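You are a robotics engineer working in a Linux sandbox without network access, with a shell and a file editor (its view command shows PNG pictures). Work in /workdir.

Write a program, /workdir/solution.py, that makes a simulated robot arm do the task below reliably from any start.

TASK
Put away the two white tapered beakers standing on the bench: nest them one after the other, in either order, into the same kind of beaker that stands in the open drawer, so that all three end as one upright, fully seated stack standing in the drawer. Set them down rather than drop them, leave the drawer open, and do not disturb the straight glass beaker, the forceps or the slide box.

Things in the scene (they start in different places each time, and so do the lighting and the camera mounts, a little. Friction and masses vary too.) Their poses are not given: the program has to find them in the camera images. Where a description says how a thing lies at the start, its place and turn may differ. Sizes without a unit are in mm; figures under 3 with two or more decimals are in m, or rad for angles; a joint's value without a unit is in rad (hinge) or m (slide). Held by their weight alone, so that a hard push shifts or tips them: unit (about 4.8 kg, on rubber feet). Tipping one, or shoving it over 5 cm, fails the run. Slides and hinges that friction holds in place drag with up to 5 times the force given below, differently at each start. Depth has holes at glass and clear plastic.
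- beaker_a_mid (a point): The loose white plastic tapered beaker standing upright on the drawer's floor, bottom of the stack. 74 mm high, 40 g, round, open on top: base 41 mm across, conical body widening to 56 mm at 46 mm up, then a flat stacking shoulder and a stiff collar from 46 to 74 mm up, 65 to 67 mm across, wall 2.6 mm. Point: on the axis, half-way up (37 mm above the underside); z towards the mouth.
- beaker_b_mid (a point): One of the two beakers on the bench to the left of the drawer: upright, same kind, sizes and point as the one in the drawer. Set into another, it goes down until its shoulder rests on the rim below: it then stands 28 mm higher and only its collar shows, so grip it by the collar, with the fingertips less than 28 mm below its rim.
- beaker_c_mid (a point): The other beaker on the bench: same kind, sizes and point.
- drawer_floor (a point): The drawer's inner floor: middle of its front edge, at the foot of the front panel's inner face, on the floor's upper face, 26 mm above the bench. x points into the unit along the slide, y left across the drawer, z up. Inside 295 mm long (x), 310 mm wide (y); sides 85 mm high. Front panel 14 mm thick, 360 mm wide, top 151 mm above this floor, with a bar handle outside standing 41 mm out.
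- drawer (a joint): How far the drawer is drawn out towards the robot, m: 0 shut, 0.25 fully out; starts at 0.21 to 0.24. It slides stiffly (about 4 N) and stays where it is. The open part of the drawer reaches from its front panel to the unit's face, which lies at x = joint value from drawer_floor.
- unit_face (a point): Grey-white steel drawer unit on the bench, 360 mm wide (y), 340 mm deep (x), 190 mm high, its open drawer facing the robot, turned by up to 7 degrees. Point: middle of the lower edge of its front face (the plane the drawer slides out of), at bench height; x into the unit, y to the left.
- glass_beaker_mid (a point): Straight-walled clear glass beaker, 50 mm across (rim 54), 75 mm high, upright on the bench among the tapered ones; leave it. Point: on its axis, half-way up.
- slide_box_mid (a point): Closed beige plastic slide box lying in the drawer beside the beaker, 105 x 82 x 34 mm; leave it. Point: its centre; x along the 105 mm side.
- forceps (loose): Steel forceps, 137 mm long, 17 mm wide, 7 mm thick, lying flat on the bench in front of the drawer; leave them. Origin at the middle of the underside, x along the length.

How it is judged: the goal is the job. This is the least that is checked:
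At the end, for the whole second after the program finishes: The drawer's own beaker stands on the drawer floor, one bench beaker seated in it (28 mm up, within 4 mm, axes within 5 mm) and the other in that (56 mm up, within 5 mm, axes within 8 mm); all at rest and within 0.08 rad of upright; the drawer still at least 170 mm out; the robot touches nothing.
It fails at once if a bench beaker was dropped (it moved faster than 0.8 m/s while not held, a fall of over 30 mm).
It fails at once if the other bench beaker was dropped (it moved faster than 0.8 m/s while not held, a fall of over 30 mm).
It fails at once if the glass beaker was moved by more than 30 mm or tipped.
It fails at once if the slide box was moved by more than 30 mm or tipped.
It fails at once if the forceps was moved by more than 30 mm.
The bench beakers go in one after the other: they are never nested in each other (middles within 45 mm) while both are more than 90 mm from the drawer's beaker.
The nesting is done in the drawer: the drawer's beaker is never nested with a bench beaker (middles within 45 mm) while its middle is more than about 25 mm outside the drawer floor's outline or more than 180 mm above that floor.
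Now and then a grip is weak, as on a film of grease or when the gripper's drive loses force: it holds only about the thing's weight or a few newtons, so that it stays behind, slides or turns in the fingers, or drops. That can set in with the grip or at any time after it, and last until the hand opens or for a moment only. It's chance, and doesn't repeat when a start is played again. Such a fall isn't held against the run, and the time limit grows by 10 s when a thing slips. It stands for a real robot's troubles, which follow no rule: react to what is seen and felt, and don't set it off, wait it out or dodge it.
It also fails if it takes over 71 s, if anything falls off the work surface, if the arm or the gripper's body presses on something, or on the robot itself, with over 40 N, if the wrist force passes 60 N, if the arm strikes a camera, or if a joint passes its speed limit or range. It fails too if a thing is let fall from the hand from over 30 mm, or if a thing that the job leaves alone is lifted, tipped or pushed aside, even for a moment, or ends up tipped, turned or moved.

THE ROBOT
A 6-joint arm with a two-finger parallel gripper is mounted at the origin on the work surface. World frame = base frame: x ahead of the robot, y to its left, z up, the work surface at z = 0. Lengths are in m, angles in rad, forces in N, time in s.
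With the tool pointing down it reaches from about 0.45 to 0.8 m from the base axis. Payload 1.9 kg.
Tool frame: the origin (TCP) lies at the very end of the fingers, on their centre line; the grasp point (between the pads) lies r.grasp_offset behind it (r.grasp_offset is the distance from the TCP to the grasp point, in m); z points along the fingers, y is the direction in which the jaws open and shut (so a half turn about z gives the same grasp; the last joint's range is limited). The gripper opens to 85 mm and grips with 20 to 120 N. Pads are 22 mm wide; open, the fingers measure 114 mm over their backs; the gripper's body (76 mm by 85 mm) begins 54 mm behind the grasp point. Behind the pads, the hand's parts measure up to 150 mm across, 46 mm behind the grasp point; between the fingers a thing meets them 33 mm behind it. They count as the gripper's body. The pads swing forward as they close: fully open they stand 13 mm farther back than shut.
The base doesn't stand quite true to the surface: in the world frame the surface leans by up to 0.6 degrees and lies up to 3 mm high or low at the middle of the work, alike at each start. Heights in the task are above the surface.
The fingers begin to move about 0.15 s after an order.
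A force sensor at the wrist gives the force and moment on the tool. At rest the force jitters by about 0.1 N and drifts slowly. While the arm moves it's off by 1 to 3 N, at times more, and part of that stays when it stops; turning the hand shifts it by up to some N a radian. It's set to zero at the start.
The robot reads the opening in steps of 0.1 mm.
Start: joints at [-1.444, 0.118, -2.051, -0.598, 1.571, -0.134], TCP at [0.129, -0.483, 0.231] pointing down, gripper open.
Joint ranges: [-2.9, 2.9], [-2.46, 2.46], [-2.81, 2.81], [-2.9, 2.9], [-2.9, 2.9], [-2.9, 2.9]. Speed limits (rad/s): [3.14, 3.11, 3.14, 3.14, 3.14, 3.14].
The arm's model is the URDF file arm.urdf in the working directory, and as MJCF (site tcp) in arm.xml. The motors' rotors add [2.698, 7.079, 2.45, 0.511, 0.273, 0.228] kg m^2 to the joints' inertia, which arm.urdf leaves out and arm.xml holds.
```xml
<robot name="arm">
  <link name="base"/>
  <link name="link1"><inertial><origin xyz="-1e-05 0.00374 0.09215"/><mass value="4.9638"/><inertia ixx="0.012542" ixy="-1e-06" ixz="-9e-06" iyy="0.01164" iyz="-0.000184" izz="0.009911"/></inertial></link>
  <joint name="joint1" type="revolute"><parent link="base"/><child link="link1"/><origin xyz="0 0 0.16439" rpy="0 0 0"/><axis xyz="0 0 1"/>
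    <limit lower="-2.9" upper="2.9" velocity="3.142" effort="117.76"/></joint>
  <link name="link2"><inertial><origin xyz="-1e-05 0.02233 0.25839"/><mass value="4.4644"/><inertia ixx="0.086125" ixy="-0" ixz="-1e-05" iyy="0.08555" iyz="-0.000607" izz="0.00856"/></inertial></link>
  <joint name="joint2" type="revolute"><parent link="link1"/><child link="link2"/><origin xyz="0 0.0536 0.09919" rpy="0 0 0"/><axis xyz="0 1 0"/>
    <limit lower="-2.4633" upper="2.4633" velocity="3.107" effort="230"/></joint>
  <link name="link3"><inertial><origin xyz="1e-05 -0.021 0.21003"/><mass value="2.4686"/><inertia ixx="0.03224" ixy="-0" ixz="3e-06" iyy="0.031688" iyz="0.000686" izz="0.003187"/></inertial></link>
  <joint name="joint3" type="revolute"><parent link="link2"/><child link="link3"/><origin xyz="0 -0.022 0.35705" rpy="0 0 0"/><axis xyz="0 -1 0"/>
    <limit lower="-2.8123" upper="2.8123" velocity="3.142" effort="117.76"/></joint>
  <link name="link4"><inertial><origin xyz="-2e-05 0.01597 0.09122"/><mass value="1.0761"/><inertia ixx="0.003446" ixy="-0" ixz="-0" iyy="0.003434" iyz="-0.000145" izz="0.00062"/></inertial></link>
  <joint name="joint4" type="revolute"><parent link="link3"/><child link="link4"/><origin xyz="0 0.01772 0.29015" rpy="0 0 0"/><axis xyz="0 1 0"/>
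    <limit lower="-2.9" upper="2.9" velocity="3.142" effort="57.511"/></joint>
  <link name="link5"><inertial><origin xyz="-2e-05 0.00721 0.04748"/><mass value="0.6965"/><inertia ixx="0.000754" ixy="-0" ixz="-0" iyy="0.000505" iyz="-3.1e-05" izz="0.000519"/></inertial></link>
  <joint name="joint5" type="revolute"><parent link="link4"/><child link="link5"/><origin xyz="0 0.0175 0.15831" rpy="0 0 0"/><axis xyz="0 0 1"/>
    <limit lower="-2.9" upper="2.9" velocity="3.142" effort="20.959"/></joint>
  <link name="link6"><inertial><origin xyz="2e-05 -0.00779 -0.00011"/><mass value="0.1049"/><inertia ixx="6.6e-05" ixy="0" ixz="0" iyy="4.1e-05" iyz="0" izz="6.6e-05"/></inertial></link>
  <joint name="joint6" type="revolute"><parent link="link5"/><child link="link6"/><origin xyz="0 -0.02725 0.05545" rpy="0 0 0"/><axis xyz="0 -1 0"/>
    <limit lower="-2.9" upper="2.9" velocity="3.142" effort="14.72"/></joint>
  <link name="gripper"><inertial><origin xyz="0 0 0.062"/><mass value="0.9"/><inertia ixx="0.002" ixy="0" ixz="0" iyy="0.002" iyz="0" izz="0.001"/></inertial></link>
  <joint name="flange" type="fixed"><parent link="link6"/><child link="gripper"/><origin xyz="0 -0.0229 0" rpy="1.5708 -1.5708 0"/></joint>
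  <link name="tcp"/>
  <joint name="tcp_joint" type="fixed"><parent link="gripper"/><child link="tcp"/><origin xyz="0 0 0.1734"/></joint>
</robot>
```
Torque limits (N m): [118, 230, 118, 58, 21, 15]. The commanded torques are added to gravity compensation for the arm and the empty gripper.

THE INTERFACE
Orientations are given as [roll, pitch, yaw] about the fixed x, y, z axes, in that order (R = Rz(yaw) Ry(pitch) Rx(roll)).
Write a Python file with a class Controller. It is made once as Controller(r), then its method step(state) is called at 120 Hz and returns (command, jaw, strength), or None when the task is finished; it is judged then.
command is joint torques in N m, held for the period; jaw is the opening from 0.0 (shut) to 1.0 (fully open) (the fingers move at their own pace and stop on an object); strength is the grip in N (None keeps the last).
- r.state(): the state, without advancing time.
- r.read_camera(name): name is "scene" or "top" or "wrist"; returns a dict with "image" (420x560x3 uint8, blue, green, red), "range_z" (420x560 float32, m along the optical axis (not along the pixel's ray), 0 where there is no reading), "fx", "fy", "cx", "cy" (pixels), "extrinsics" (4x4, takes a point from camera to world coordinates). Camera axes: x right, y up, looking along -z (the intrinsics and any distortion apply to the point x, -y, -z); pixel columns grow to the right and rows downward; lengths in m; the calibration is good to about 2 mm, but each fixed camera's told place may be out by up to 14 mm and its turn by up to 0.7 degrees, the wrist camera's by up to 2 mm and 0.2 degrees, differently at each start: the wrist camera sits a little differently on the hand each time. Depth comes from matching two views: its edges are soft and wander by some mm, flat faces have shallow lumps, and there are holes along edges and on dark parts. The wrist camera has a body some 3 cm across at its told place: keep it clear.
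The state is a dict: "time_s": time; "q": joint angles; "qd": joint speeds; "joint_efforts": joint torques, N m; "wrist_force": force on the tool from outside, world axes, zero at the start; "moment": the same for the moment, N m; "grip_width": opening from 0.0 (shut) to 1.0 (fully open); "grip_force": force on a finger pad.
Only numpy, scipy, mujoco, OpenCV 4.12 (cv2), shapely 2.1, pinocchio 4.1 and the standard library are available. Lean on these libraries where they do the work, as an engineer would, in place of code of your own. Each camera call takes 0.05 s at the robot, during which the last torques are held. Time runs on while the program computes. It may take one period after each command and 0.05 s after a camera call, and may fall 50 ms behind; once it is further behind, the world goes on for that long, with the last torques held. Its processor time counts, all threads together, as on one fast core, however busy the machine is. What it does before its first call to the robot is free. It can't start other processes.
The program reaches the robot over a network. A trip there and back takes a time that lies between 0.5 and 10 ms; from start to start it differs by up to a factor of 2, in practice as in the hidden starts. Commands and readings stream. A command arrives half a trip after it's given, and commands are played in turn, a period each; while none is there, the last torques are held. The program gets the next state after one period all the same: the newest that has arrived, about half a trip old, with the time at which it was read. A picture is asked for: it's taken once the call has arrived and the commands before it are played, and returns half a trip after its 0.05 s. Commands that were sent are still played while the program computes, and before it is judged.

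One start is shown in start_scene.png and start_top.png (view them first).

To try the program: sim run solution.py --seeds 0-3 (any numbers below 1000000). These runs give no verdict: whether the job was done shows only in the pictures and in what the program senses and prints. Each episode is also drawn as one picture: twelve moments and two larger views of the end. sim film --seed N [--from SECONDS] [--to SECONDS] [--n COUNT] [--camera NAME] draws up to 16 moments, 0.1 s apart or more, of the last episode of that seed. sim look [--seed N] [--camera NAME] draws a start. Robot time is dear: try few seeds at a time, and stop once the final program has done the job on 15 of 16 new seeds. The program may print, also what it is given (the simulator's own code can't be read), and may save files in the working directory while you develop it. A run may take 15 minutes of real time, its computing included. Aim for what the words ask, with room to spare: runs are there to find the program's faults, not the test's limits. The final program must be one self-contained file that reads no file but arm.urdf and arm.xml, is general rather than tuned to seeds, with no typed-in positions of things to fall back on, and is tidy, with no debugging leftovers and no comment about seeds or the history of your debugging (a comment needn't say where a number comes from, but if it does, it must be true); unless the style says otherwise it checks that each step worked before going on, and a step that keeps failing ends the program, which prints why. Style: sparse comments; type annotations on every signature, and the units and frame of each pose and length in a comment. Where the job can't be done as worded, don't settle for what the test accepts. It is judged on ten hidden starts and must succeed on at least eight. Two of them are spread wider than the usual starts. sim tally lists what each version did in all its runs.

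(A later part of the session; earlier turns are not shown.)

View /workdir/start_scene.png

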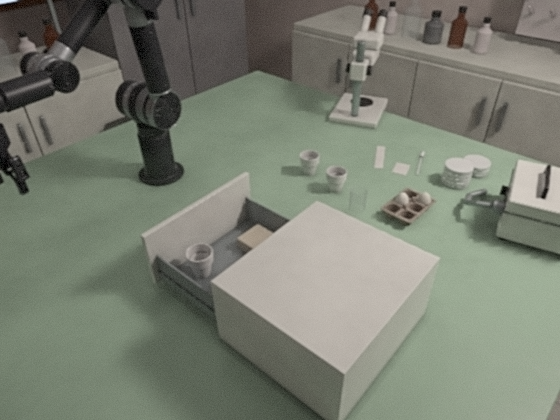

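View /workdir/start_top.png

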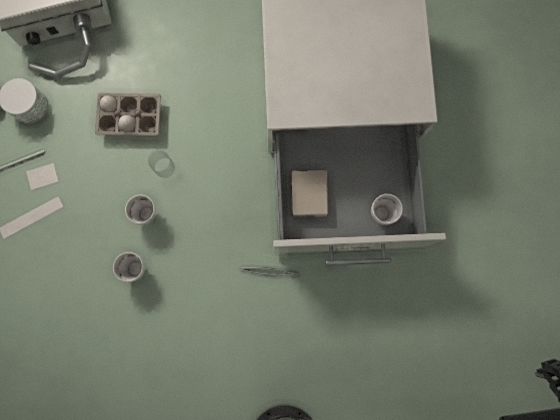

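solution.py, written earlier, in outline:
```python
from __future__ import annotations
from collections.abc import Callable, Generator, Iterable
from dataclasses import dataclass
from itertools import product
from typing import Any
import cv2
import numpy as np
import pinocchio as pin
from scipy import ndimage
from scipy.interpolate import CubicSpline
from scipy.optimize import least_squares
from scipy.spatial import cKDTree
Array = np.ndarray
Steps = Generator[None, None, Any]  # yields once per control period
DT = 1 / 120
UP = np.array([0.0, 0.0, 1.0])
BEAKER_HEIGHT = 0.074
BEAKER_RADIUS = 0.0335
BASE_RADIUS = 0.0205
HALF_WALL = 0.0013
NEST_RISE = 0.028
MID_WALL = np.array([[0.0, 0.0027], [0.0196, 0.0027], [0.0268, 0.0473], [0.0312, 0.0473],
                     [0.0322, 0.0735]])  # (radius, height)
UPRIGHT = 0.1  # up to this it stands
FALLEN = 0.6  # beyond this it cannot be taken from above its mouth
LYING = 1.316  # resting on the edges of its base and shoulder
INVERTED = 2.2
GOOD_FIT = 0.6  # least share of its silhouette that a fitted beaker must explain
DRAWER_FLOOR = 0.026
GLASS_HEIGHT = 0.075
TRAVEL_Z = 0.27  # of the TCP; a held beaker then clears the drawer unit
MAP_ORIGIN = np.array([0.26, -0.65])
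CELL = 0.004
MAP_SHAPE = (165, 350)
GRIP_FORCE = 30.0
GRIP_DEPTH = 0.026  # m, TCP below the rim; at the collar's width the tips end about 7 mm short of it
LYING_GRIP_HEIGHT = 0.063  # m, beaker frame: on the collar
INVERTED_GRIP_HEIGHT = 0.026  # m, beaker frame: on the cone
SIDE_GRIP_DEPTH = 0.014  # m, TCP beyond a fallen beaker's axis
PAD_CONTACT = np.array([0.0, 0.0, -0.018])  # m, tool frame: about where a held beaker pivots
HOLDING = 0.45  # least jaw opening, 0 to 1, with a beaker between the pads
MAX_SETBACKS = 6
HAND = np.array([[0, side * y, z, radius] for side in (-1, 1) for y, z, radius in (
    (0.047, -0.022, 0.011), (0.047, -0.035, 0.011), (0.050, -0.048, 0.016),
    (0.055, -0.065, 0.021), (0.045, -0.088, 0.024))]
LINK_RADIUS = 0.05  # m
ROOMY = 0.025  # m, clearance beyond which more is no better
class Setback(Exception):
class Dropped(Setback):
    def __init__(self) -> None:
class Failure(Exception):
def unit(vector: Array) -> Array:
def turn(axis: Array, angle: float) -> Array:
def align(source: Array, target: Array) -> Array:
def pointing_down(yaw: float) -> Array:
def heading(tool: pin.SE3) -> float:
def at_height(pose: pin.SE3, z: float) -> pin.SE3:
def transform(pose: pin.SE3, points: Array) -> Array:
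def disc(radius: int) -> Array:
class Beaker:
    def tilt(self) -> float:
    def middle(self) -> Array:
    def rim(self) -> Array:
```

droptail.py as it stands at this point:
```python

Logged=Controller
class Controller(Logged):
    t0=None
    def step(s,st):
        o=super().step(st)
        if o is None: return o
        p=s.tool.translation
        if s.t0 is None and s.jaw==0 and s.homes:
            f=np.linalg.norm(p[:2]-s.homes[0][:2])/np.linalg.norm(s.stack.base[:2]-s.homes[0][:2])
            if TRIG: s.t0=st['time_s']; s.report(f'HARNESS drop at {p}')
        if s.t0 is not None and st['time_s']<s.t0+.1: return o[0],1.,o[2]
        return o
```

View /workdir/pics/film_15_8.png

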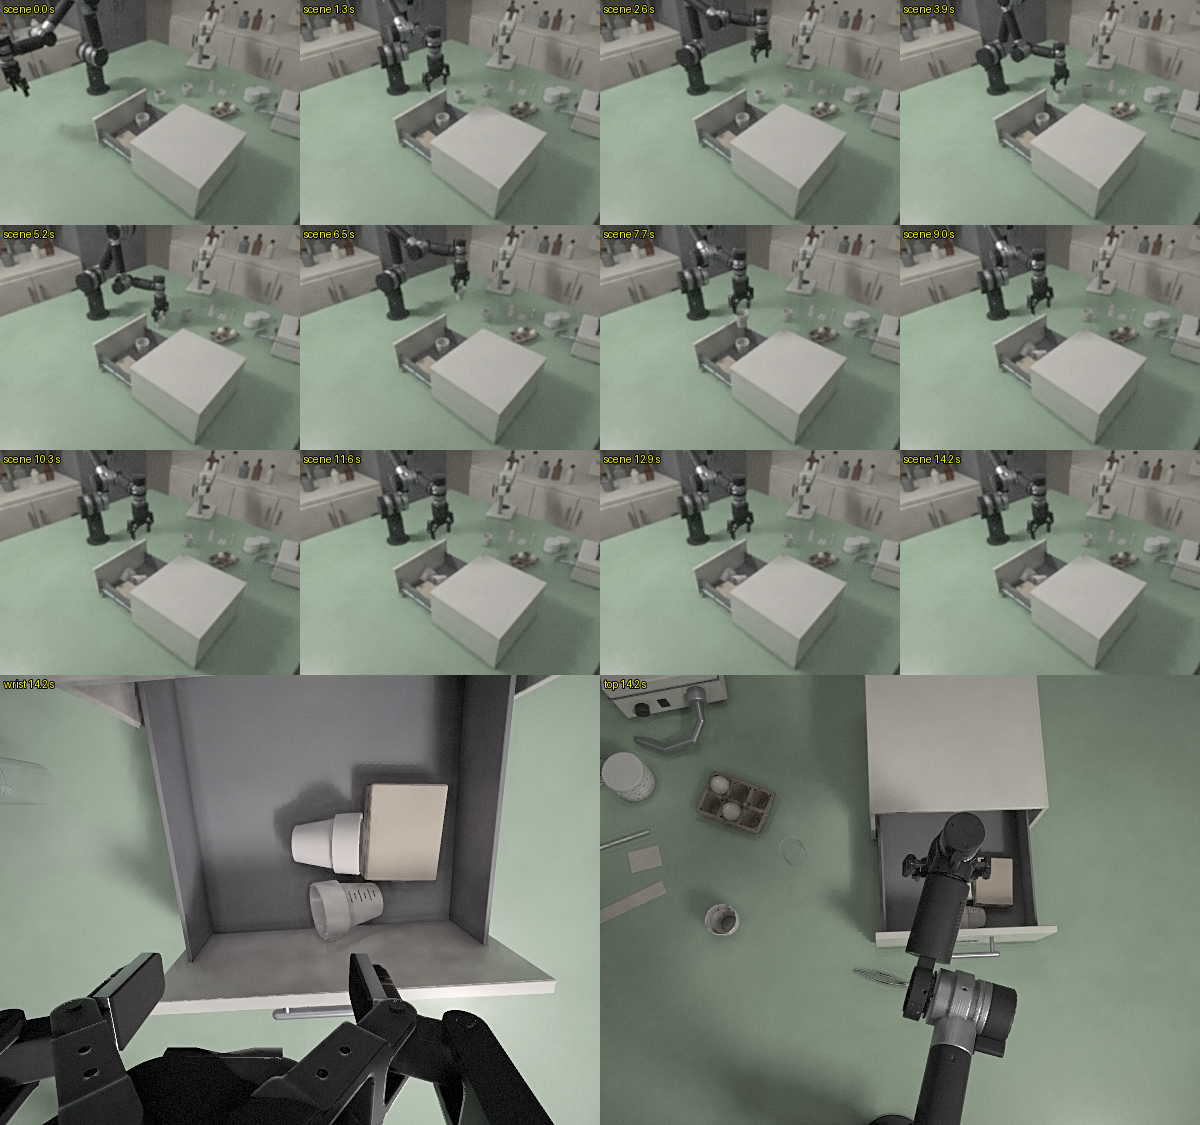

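```bash
cd /workdir; F() { sed 's/Beaker(base=array//; s/axis=array//' | grep -v drawn; }
(cat solution.py devtail.py; sed 's/TRIG/np.linalg.norm(p[:2]-s.stack.base[:2])<0.30/' droptail.py) > drop.py;  sim run drop.py --seeds 1-2 | F
(cat solution.py devtail.py; sed 's/TRIG/st["grip_force"]>20/; s/s.t0+.1: return o\[0\],1./s.t0+.9 and s.jaw==0: return o[0],.82/' droptail.py) > drop.py;  sim run drop.py --seeds 10 | F
```

```text
seed 1: ran (31.1 s, 0.35 s of it while the program computed)
  peaks (forces smoothed over 0.04 s; joint_speed as a share of its limit): {'wrist_N': 18.67, 'joint_speed': 0.51}
  printed:
      1.5 s  look [ 0.528 -0.202] -> ([ 0.5317, -0.2196,  0.0282]), ([0.001 , 0.0074, 1.    ])) 0.91
      3.4 s  look [0.4837 0.509 ] -> ([ 0.4902,  0.5044, -0.0003]), ([-0.0054,  0.0155,  0.9999])) 0.9
      3.4 s  room rpy [ 3.1416 -0.      0.    ] gap 0.059
      6.2 s  held True ([-0.0002, -0.0006,  0.0481]), ([ 0.0085, -0.0013, -1.    ])) w=64.8 f=5.7
      7.3 s  room rpy [-3.1403 -0.0085 -0.    ] gap 0.026
      8.8 s  HARNESS drop at [0.6283 0.0599 0.27  ]
      9.4 s  the beaker slipped out of the hand; trying again
     10.7 s  look [ 0.5317 -0.219 ] -> ([ 0.5314, -0.2195,  0.0283]), ([0.007 , 0.0089, 0.9999])) 0.9
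     14.2 s  look [0.6237 0.125 ] -> ([0.6218, 0.1226, 0.0008]), ([-0.0088,  0.0078,  0.9999])) 0.91
     14.2 s  room rpy [ 3.1416 -0.      0.    ] gap 0.060
     17.0 s  held True ([ 0.    , -0.0005,  0.0488]), ([ 0.01  , -0.0025, -0.9999])) w=64.1 f=34.5
     18.2 s  room rpy [-3.139 -0.01  -0.   ] gap 0.026
     19.6 s  held True ([ 0.0001, -0.0006,  0.0486]), ([ 0.0089, -0.0009, -1.    ])) w=64.1 f=34.5
     22.3 s  held True ([-0.0005, -0.0005,  0.0487]), ([ 0.0183, -0.0022, -0.9998])) w=64.1 f=35.2
     22.3 s  lower -0.00017778726869664696 err [ 0.0003 -0.0003 -0.0002]
     23.8 s  look [ 0.5319 -0.2189] -> ([ 0.5321, -0.219 ,  0.0563]), ([-0.0008,  0.0002,  1.    ])) 0.93
     25.2 s  no loose beaker seen; trying again
     26.1 s  no loose beaker seen; trying again
     27.0 s  no loose beaker seen; trying again
     27.9 s  no loose beaker seen; trying again
     28.9 s  no loose beaker seen; trying again
     29.8 s  giving up: no loose beaker seen
    data/r17992195558.pk
seed 2: ran (31.34 s, 0.2 s of it while the program computed)
  peaks (forces smoothed over 0.04 s; joint_speed as a share of its limit): {'wrist_N': 20.41, 'joint_speed': 0.47}
  printed:
      1.5 s  look [ 0.544 -0.286] -> ([ 0.5278, -0.287 ,  0.0281]), ([-0.0062, -0.0009,  1.    ])) 0.93
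      3.1 s  look [0.5954 0.3769] -> ([ 0.5948,  0.3712, -0.0007]), ([-0.0077, -0.0104,  0.9999])) 0.9
      3.1 s  room rpy [ 3.1416 -0.      0.    ] gap 0.058
      6.0 s  held True ([0.0001, 0.0012, 0.0492]), ([ 0.0057, -0.0038, -1.    ])) w=63.9 f=40.8
      7.2 s  room rpy [-3.1378 -0.0057 -0.    ] gap 0.053
      8.4 s  HARNESS drop at [ 0.6477 -0.0125  0.27  ]
      9.1 s  the beaker slipped out of the hand; trying again
     10.3 s  look [ 0.5274 -0.2871] -> ([ 0.5274, -0.2869,  0.0281]), ([-0.0004, -0.0034,  1.    ])) 0.91
     14.0 s  look [0.6634 0.2249] -> ([ 0.6574,  0.2199, -0.0003]), ([ 0.0038, -0.0033,  1.    ])) 0.89
     14.0 s  room rpy [ 3.1416 -0.      0.    ] gap 0.059
     16.8 s  held True ([-0.0002,  0.0011,  0.049 ]), ([ 0.0088, -0.0013, -1.    ])) w=66.0 f=33.6
     18.0 s  room rpy [-3.1403 -0.0088 -0.    ] gap 0.052
     20.0 s  held True ([-0.0001,  0.0013,  0.0489]), ([ 0.007 , -0.0042, -1.    ])) w=66.0 f=33.6
     22.7 s  held True ([-0.0007,  0.0012,  0.0489]), ([ 0.0169, -0.0028, -0.9999])) w=66.0 f=34.1
     22.7 s  lower -0.00038567733085047295 err [ 0.0004 -0.0001 -0.0004]
     24.1 s  look [ 0.5274 -0.2871] -> ([ 0.5275, -0.2869,  0.0561]), ([ 0.0043, -0.0046,  1.    ])) 0.92
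     25.5 s  no loose beaker seen; trying again
     26.4 s  no loose beaker seen; trying again
     27.3 s  no loose beaker seen; trying again
     28.2 s  no loose beaker seen; trying again
     29.1 s  no loose beaker seen; trying again
     30.0 s  giving up: no loose beaker seen
    data/r17992195571.pk
2 run
seed 10: ran (35.27 s, 0.5 s of it while the program computed)
  peaks (forces smoothed over 0.04 s; joint_speed as a share of its limit): {'wrist_N': 19.24, 'joint_speed': 0.46}
  printed:
      1.7 s  look [ 0.672 -0.198] -> ([ 0.6712, -0.1948,  0.0253]), ([-0.0032, -0.0044,  1.    ])) 0.91
      3.4 s  look [0.4749 0.4329] -> ([ 0.4701,  0.4275, -0.0029]), ([-0.0084,  0.0054,  1.    ])) 0.89
      3.4 s  room rpy [ 3.1416 -0.      0.    ] gap 0.055
      5.6 s  HARNESS drop at [0.4699 0.428  0.0456]
      6.2 s  held True ([-0.0003, -0.0005,  0.0593]), ([ 0.0091, -0.0022, -1.    ])) w=69.6 f=0.0
      6.5 s  the beaker did not come up with the hand; trying again
      7.9 s  look [0.4698 0.4277] -> ([ 0.4702,  0.4294, -0.003 ]), ([-0.0099, -0.002 ,  0.9999])) 0.9
      7.9 s  room rpy [ 3.1416 -0.      0.    ] gap 0.056
     10.8 s  held True ([-0.0005, -0.0008,  0.0593]), ([ 0.0086,  0.003 , -1.    ])) w=65.0 f=1.3
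     11.0 s  the beaker did not come up with the hand; trying again
     12.4 s  look [0.4699 0.4293] -> ([ 0.4698,  0.4305, -0.0031]), ([-0.0058,  0.0044,  1.    ])) 0.9
     12.4 s  room rpy [ 3.1416 -0.      0.    ] gap 0.056
     15.3 s  held True ([-0.0006, -0.0005,  0.0476]), ([ 0.0119, -0.0045, -0.9999])) w=64.1 f=34.0
     16.5 s  room rpy [-3.1371 -0.0119 -0.    ] gap 0.007
     19.0 s  held True ([-0.0005, -0.0008,  0.0477]), ([ 0.0116,  0.0019, -0.9999])) w=64.1 f=34.0
     21.6 s  held True ([-0.0012, -0.0008,  0.0477]), ([ 0.0222,  0.0002, -0.9998])) w=64.1 f=34.5
     21.6 s  lower 0.0004556334270111595 err [ 0.0003 -0.0001  0.0004]
     23.1 s  look [ 0.6709 -0.1951] -> ([ 0.6714, -0.1946,  0.0534]), ([-0.0019, -0.0033,  1.    ])) 0.92
     24.5 s  look [0.6349 0.1889] -> ([ 0.6282,  0.1835, -0.0024]), ([0.0038, 0.0014, 1.    ])) 0.91
     24.5 s  room rpy [ 3.1416 -0.      0.    ] gap 0.057
     27.3 s  held True ([-0.    , -0.0007,  0.0478]), ([ 0.0111,  0.0008, -0.9999])) w=64.1 f=34.2
     28.5 s  room rpy [ 3.1407 -0.0111  0.    ] gap 0.019
     29.9 s  held True ([ 0.    , -0.0008,  0.0477]), ([ 0.0108,  0.0013, -0.9999])) w=64.1 f=34.2
     32.5 s  held True ([-0.0008, -0.0007,  0.0477]), ([ 0.022 , -0.0011, -0.9998])) w=64.1 f=34.7
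     32.5 s  lower 0.0004488131572189247 err [ 0.0004 -0.      0.0005]
     33.8 s  look [ 0.6712 -0.1948] -> ([ 0.6711, -0.1943,  0.0814]), ([ 0.0071, -0.004 ,  1.    ])) 0.93
     33.8 s  both beakers are seated in the drawer
    data/r17992196782.pk
1 run
```

```bash
cd /workdir; ls -t pics | head -5; cat > t3.py <<'E'
import pickle,numpy as np,cv2
from solution import *
np.set_printoptions(precision=3,suppress=True,linewidth=170)
o=[]
for f,ix in(('r17992195558',(5,6,-1)),('r17992195571',(5,6,-1)),('r17992196782',(0,1,9))):
    P,L=pickle.load(open(f'data/{f}.pk','rb'));print([p[0] for p in P]);o.append(np.hstack([P[i][1]['image'] for i in ix]))
cv2.imwrite('pics/a.png',np.vstack(o))
a=Arm(np.zeros(6))
top=Picture(P[0][1]);top.level();top.usable&=top.points[...,0]>.26;w=Picture(P[1][1]);w.erase_hand(a.pose(P[1][2]['q']),.085)
h=np.array([.672,-.198]);b=w.find_beaker(h);off=np.r_[b.rim[:2]-h,0]
w.erase(b);top.erase(b.moved(pin.SE3(np.eye(3),-off)))
for n,p in(('w',w.obstacles()),('t',top.obstacles()+off)):
  for y in(0,.5,-.5,1.5,2.4):
      pose=pin.SE3(pointing_down(y),b.base+[0,0,.028+.048]);print(n,y,a.gaps(a.solve(pose,P[1][2]['q']),cKDTree(p))[:14])
P,L=pickle.load(open('data/r17992195558.pk','rb'));print(L[(L[:,0]>5.3)&(L[:,0]<9)][::10][:,[0,16,17]].T)
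P,L=pickle.load(open('data/r17992196782.pk','rb'));print(L[(L[:,0]>10)&(L[:,0]<11)][::5][:,[0,16,17]].T)
E
python t3.py
```

View /workdir/pics/a.png

```text
film_18_10.png
film_17_2.png
film_17_1.png
film_15_9.png
film_15_8.png
['top', 'wrist', 'wrist', 'wrist', 'wrist', 'top', 'wrist', 'wrist', 'wrist', 'wrist', 'wrist', 'top', 'top', 'top', 'top', 'top', 'top']
['top', 'wrist', 'wrist', 'wrist', 'wrist', 'top', 'wrist', 'wrist', 'wrist', 'wrist', 'wrist', 'top', 'top', 'top', 'top', 'top', 'top']
['top', 'wrist', 'wrist', 'wrist', 'wrist', 'wrist', 'wrist', 'wrist', 'wrist', 'wrist', 'wrist', 'wrist', 'wrist', 'wrist', 'wrist', 'wrist']
w 0 [0.038 0.035 0.031 0.029 0.028 0.033 0.033 0.029 0.023 0.021 0.006 0.019 0.216 0.031]
w 0.5 [ 0.057  0.057  0.054  0.056  0.05   0.012  0.011  0.006 -0.004 -0.     0.006  0.019  0.216  0.032]
w -0.5 [0.018 0.013 0.008 0.005 0.007 0.052 0.053 0.05  0.048 0.042 0.006 0.019 0.216 0.03 ]
w 1.5 [ 0.112  0.125  0.133  0.145  0.165  0.005  0.011  0.011 -0.002 -0.019  0.006  0.019  0.216  0.04 ]
w 2.4 [ 0.06   0.061  0.059  0.059  0.051  0.012  0.005 -0.001 -0.003 -0.002  0.006  0.019  0.216  0.222]
t 0 [0.057 0.053 0.045 0.035 0.027 0.053 0.045 0.035 0.029 0.021 0.007 0.019 0.216 0.027]
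t 0.5 [ 0.068  0.125  0.133  0.145  0.048  0.037  0.027  0.013  0.001 -0.001  0.007  0.019  0.216  0.028]
t -0.5 [0.035 0.031 0.022 0.01  0.005 0.062 0.066 0.058 0.054 0.042 0.007 0.019 0.216 0.03 ]
t 1.5 [ 0.112  0.125  0.133  0.145  0.165  0.014  0.007  0.    -0.011 -0.017  0.007  0.019  0.216  0.036]
t 2.4 [ 0.065  0.125  0.133  0.145  0.051  0.026  0.022  0.011  0.    -0.004  0.007  0.019  0.216  0.222]
[[ 5.308  5.392  5.475  5.558  5.642  5.725  5.808  5.892  5.975  6.058  6.142  6.275  6.358  6.442  6.525  6.608  6.692  6.775  6.858  6.942  7.025  7.108  7.192
   7.275  7.358  7.442  7.525  7.608  7.692  7.775  7.858  7.942  8.025  8.108  8.192  8.275  8.358  8.442  8.525  8.608  8.692  8.775  8.858  8.942]
 [ 1.     0.935  0.804  0.769  0.769  0.754  0.763  0.763  0.763  0.763  0.763  0.763  0.763  0.763  0.763  0.763  0.763  0.763  0.763  0.763  0.763  0.763  0.763
   0.763  0.763  0.763  0.763  0.763  0.763  0.763  0.763  0.763  0.763  0.763  0.763  0.763  0.763  0.763  0.763  0.763  0.763  0.763  0.763  0.778]
 [ 0.     0.     0.028 33.818 33.797 32.717  6.598  5.876  5.734  5.733  5.732  5.732  5.731  5.731  5.731  5.731  5.731  5.731  5.732  5.732  5.732  5.733  5.733
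   5.733  5.732  5.732  5.732  5.732  5.731  5.732  5.732  5.732  5.732  5.732  5.732  5.732  5.732  5.732  5.732  5.731  5.732  5.732  5.732  0.   ]]
[[10.008 10.05  10.092 10.133 10.175 10.217 10.258 10.3   10.342 10.383 10.425 10.467 10.508 10.55  10.592 10.633 10.675 10.717 10.758 10.85  10.892 10.933 10.975]
 [ 0.923  0.857  0.79   0.768  0.768  0.768  0.768  0.754  0.754  0.761  0.764  0.764  0.764  0.764  0.764  0.764  0.764  0.764  0.764  0.764  0.764  0.764  0.764]
 [ 0.     0.     0.33  33.763 33.471 33.47  33.47  33.935 33.629  8.435  2.057  1.481  1.42   1.358  1.328  1.332  1.339  1.339  1.332  1.34   1.343  1.351  1.355]]
```

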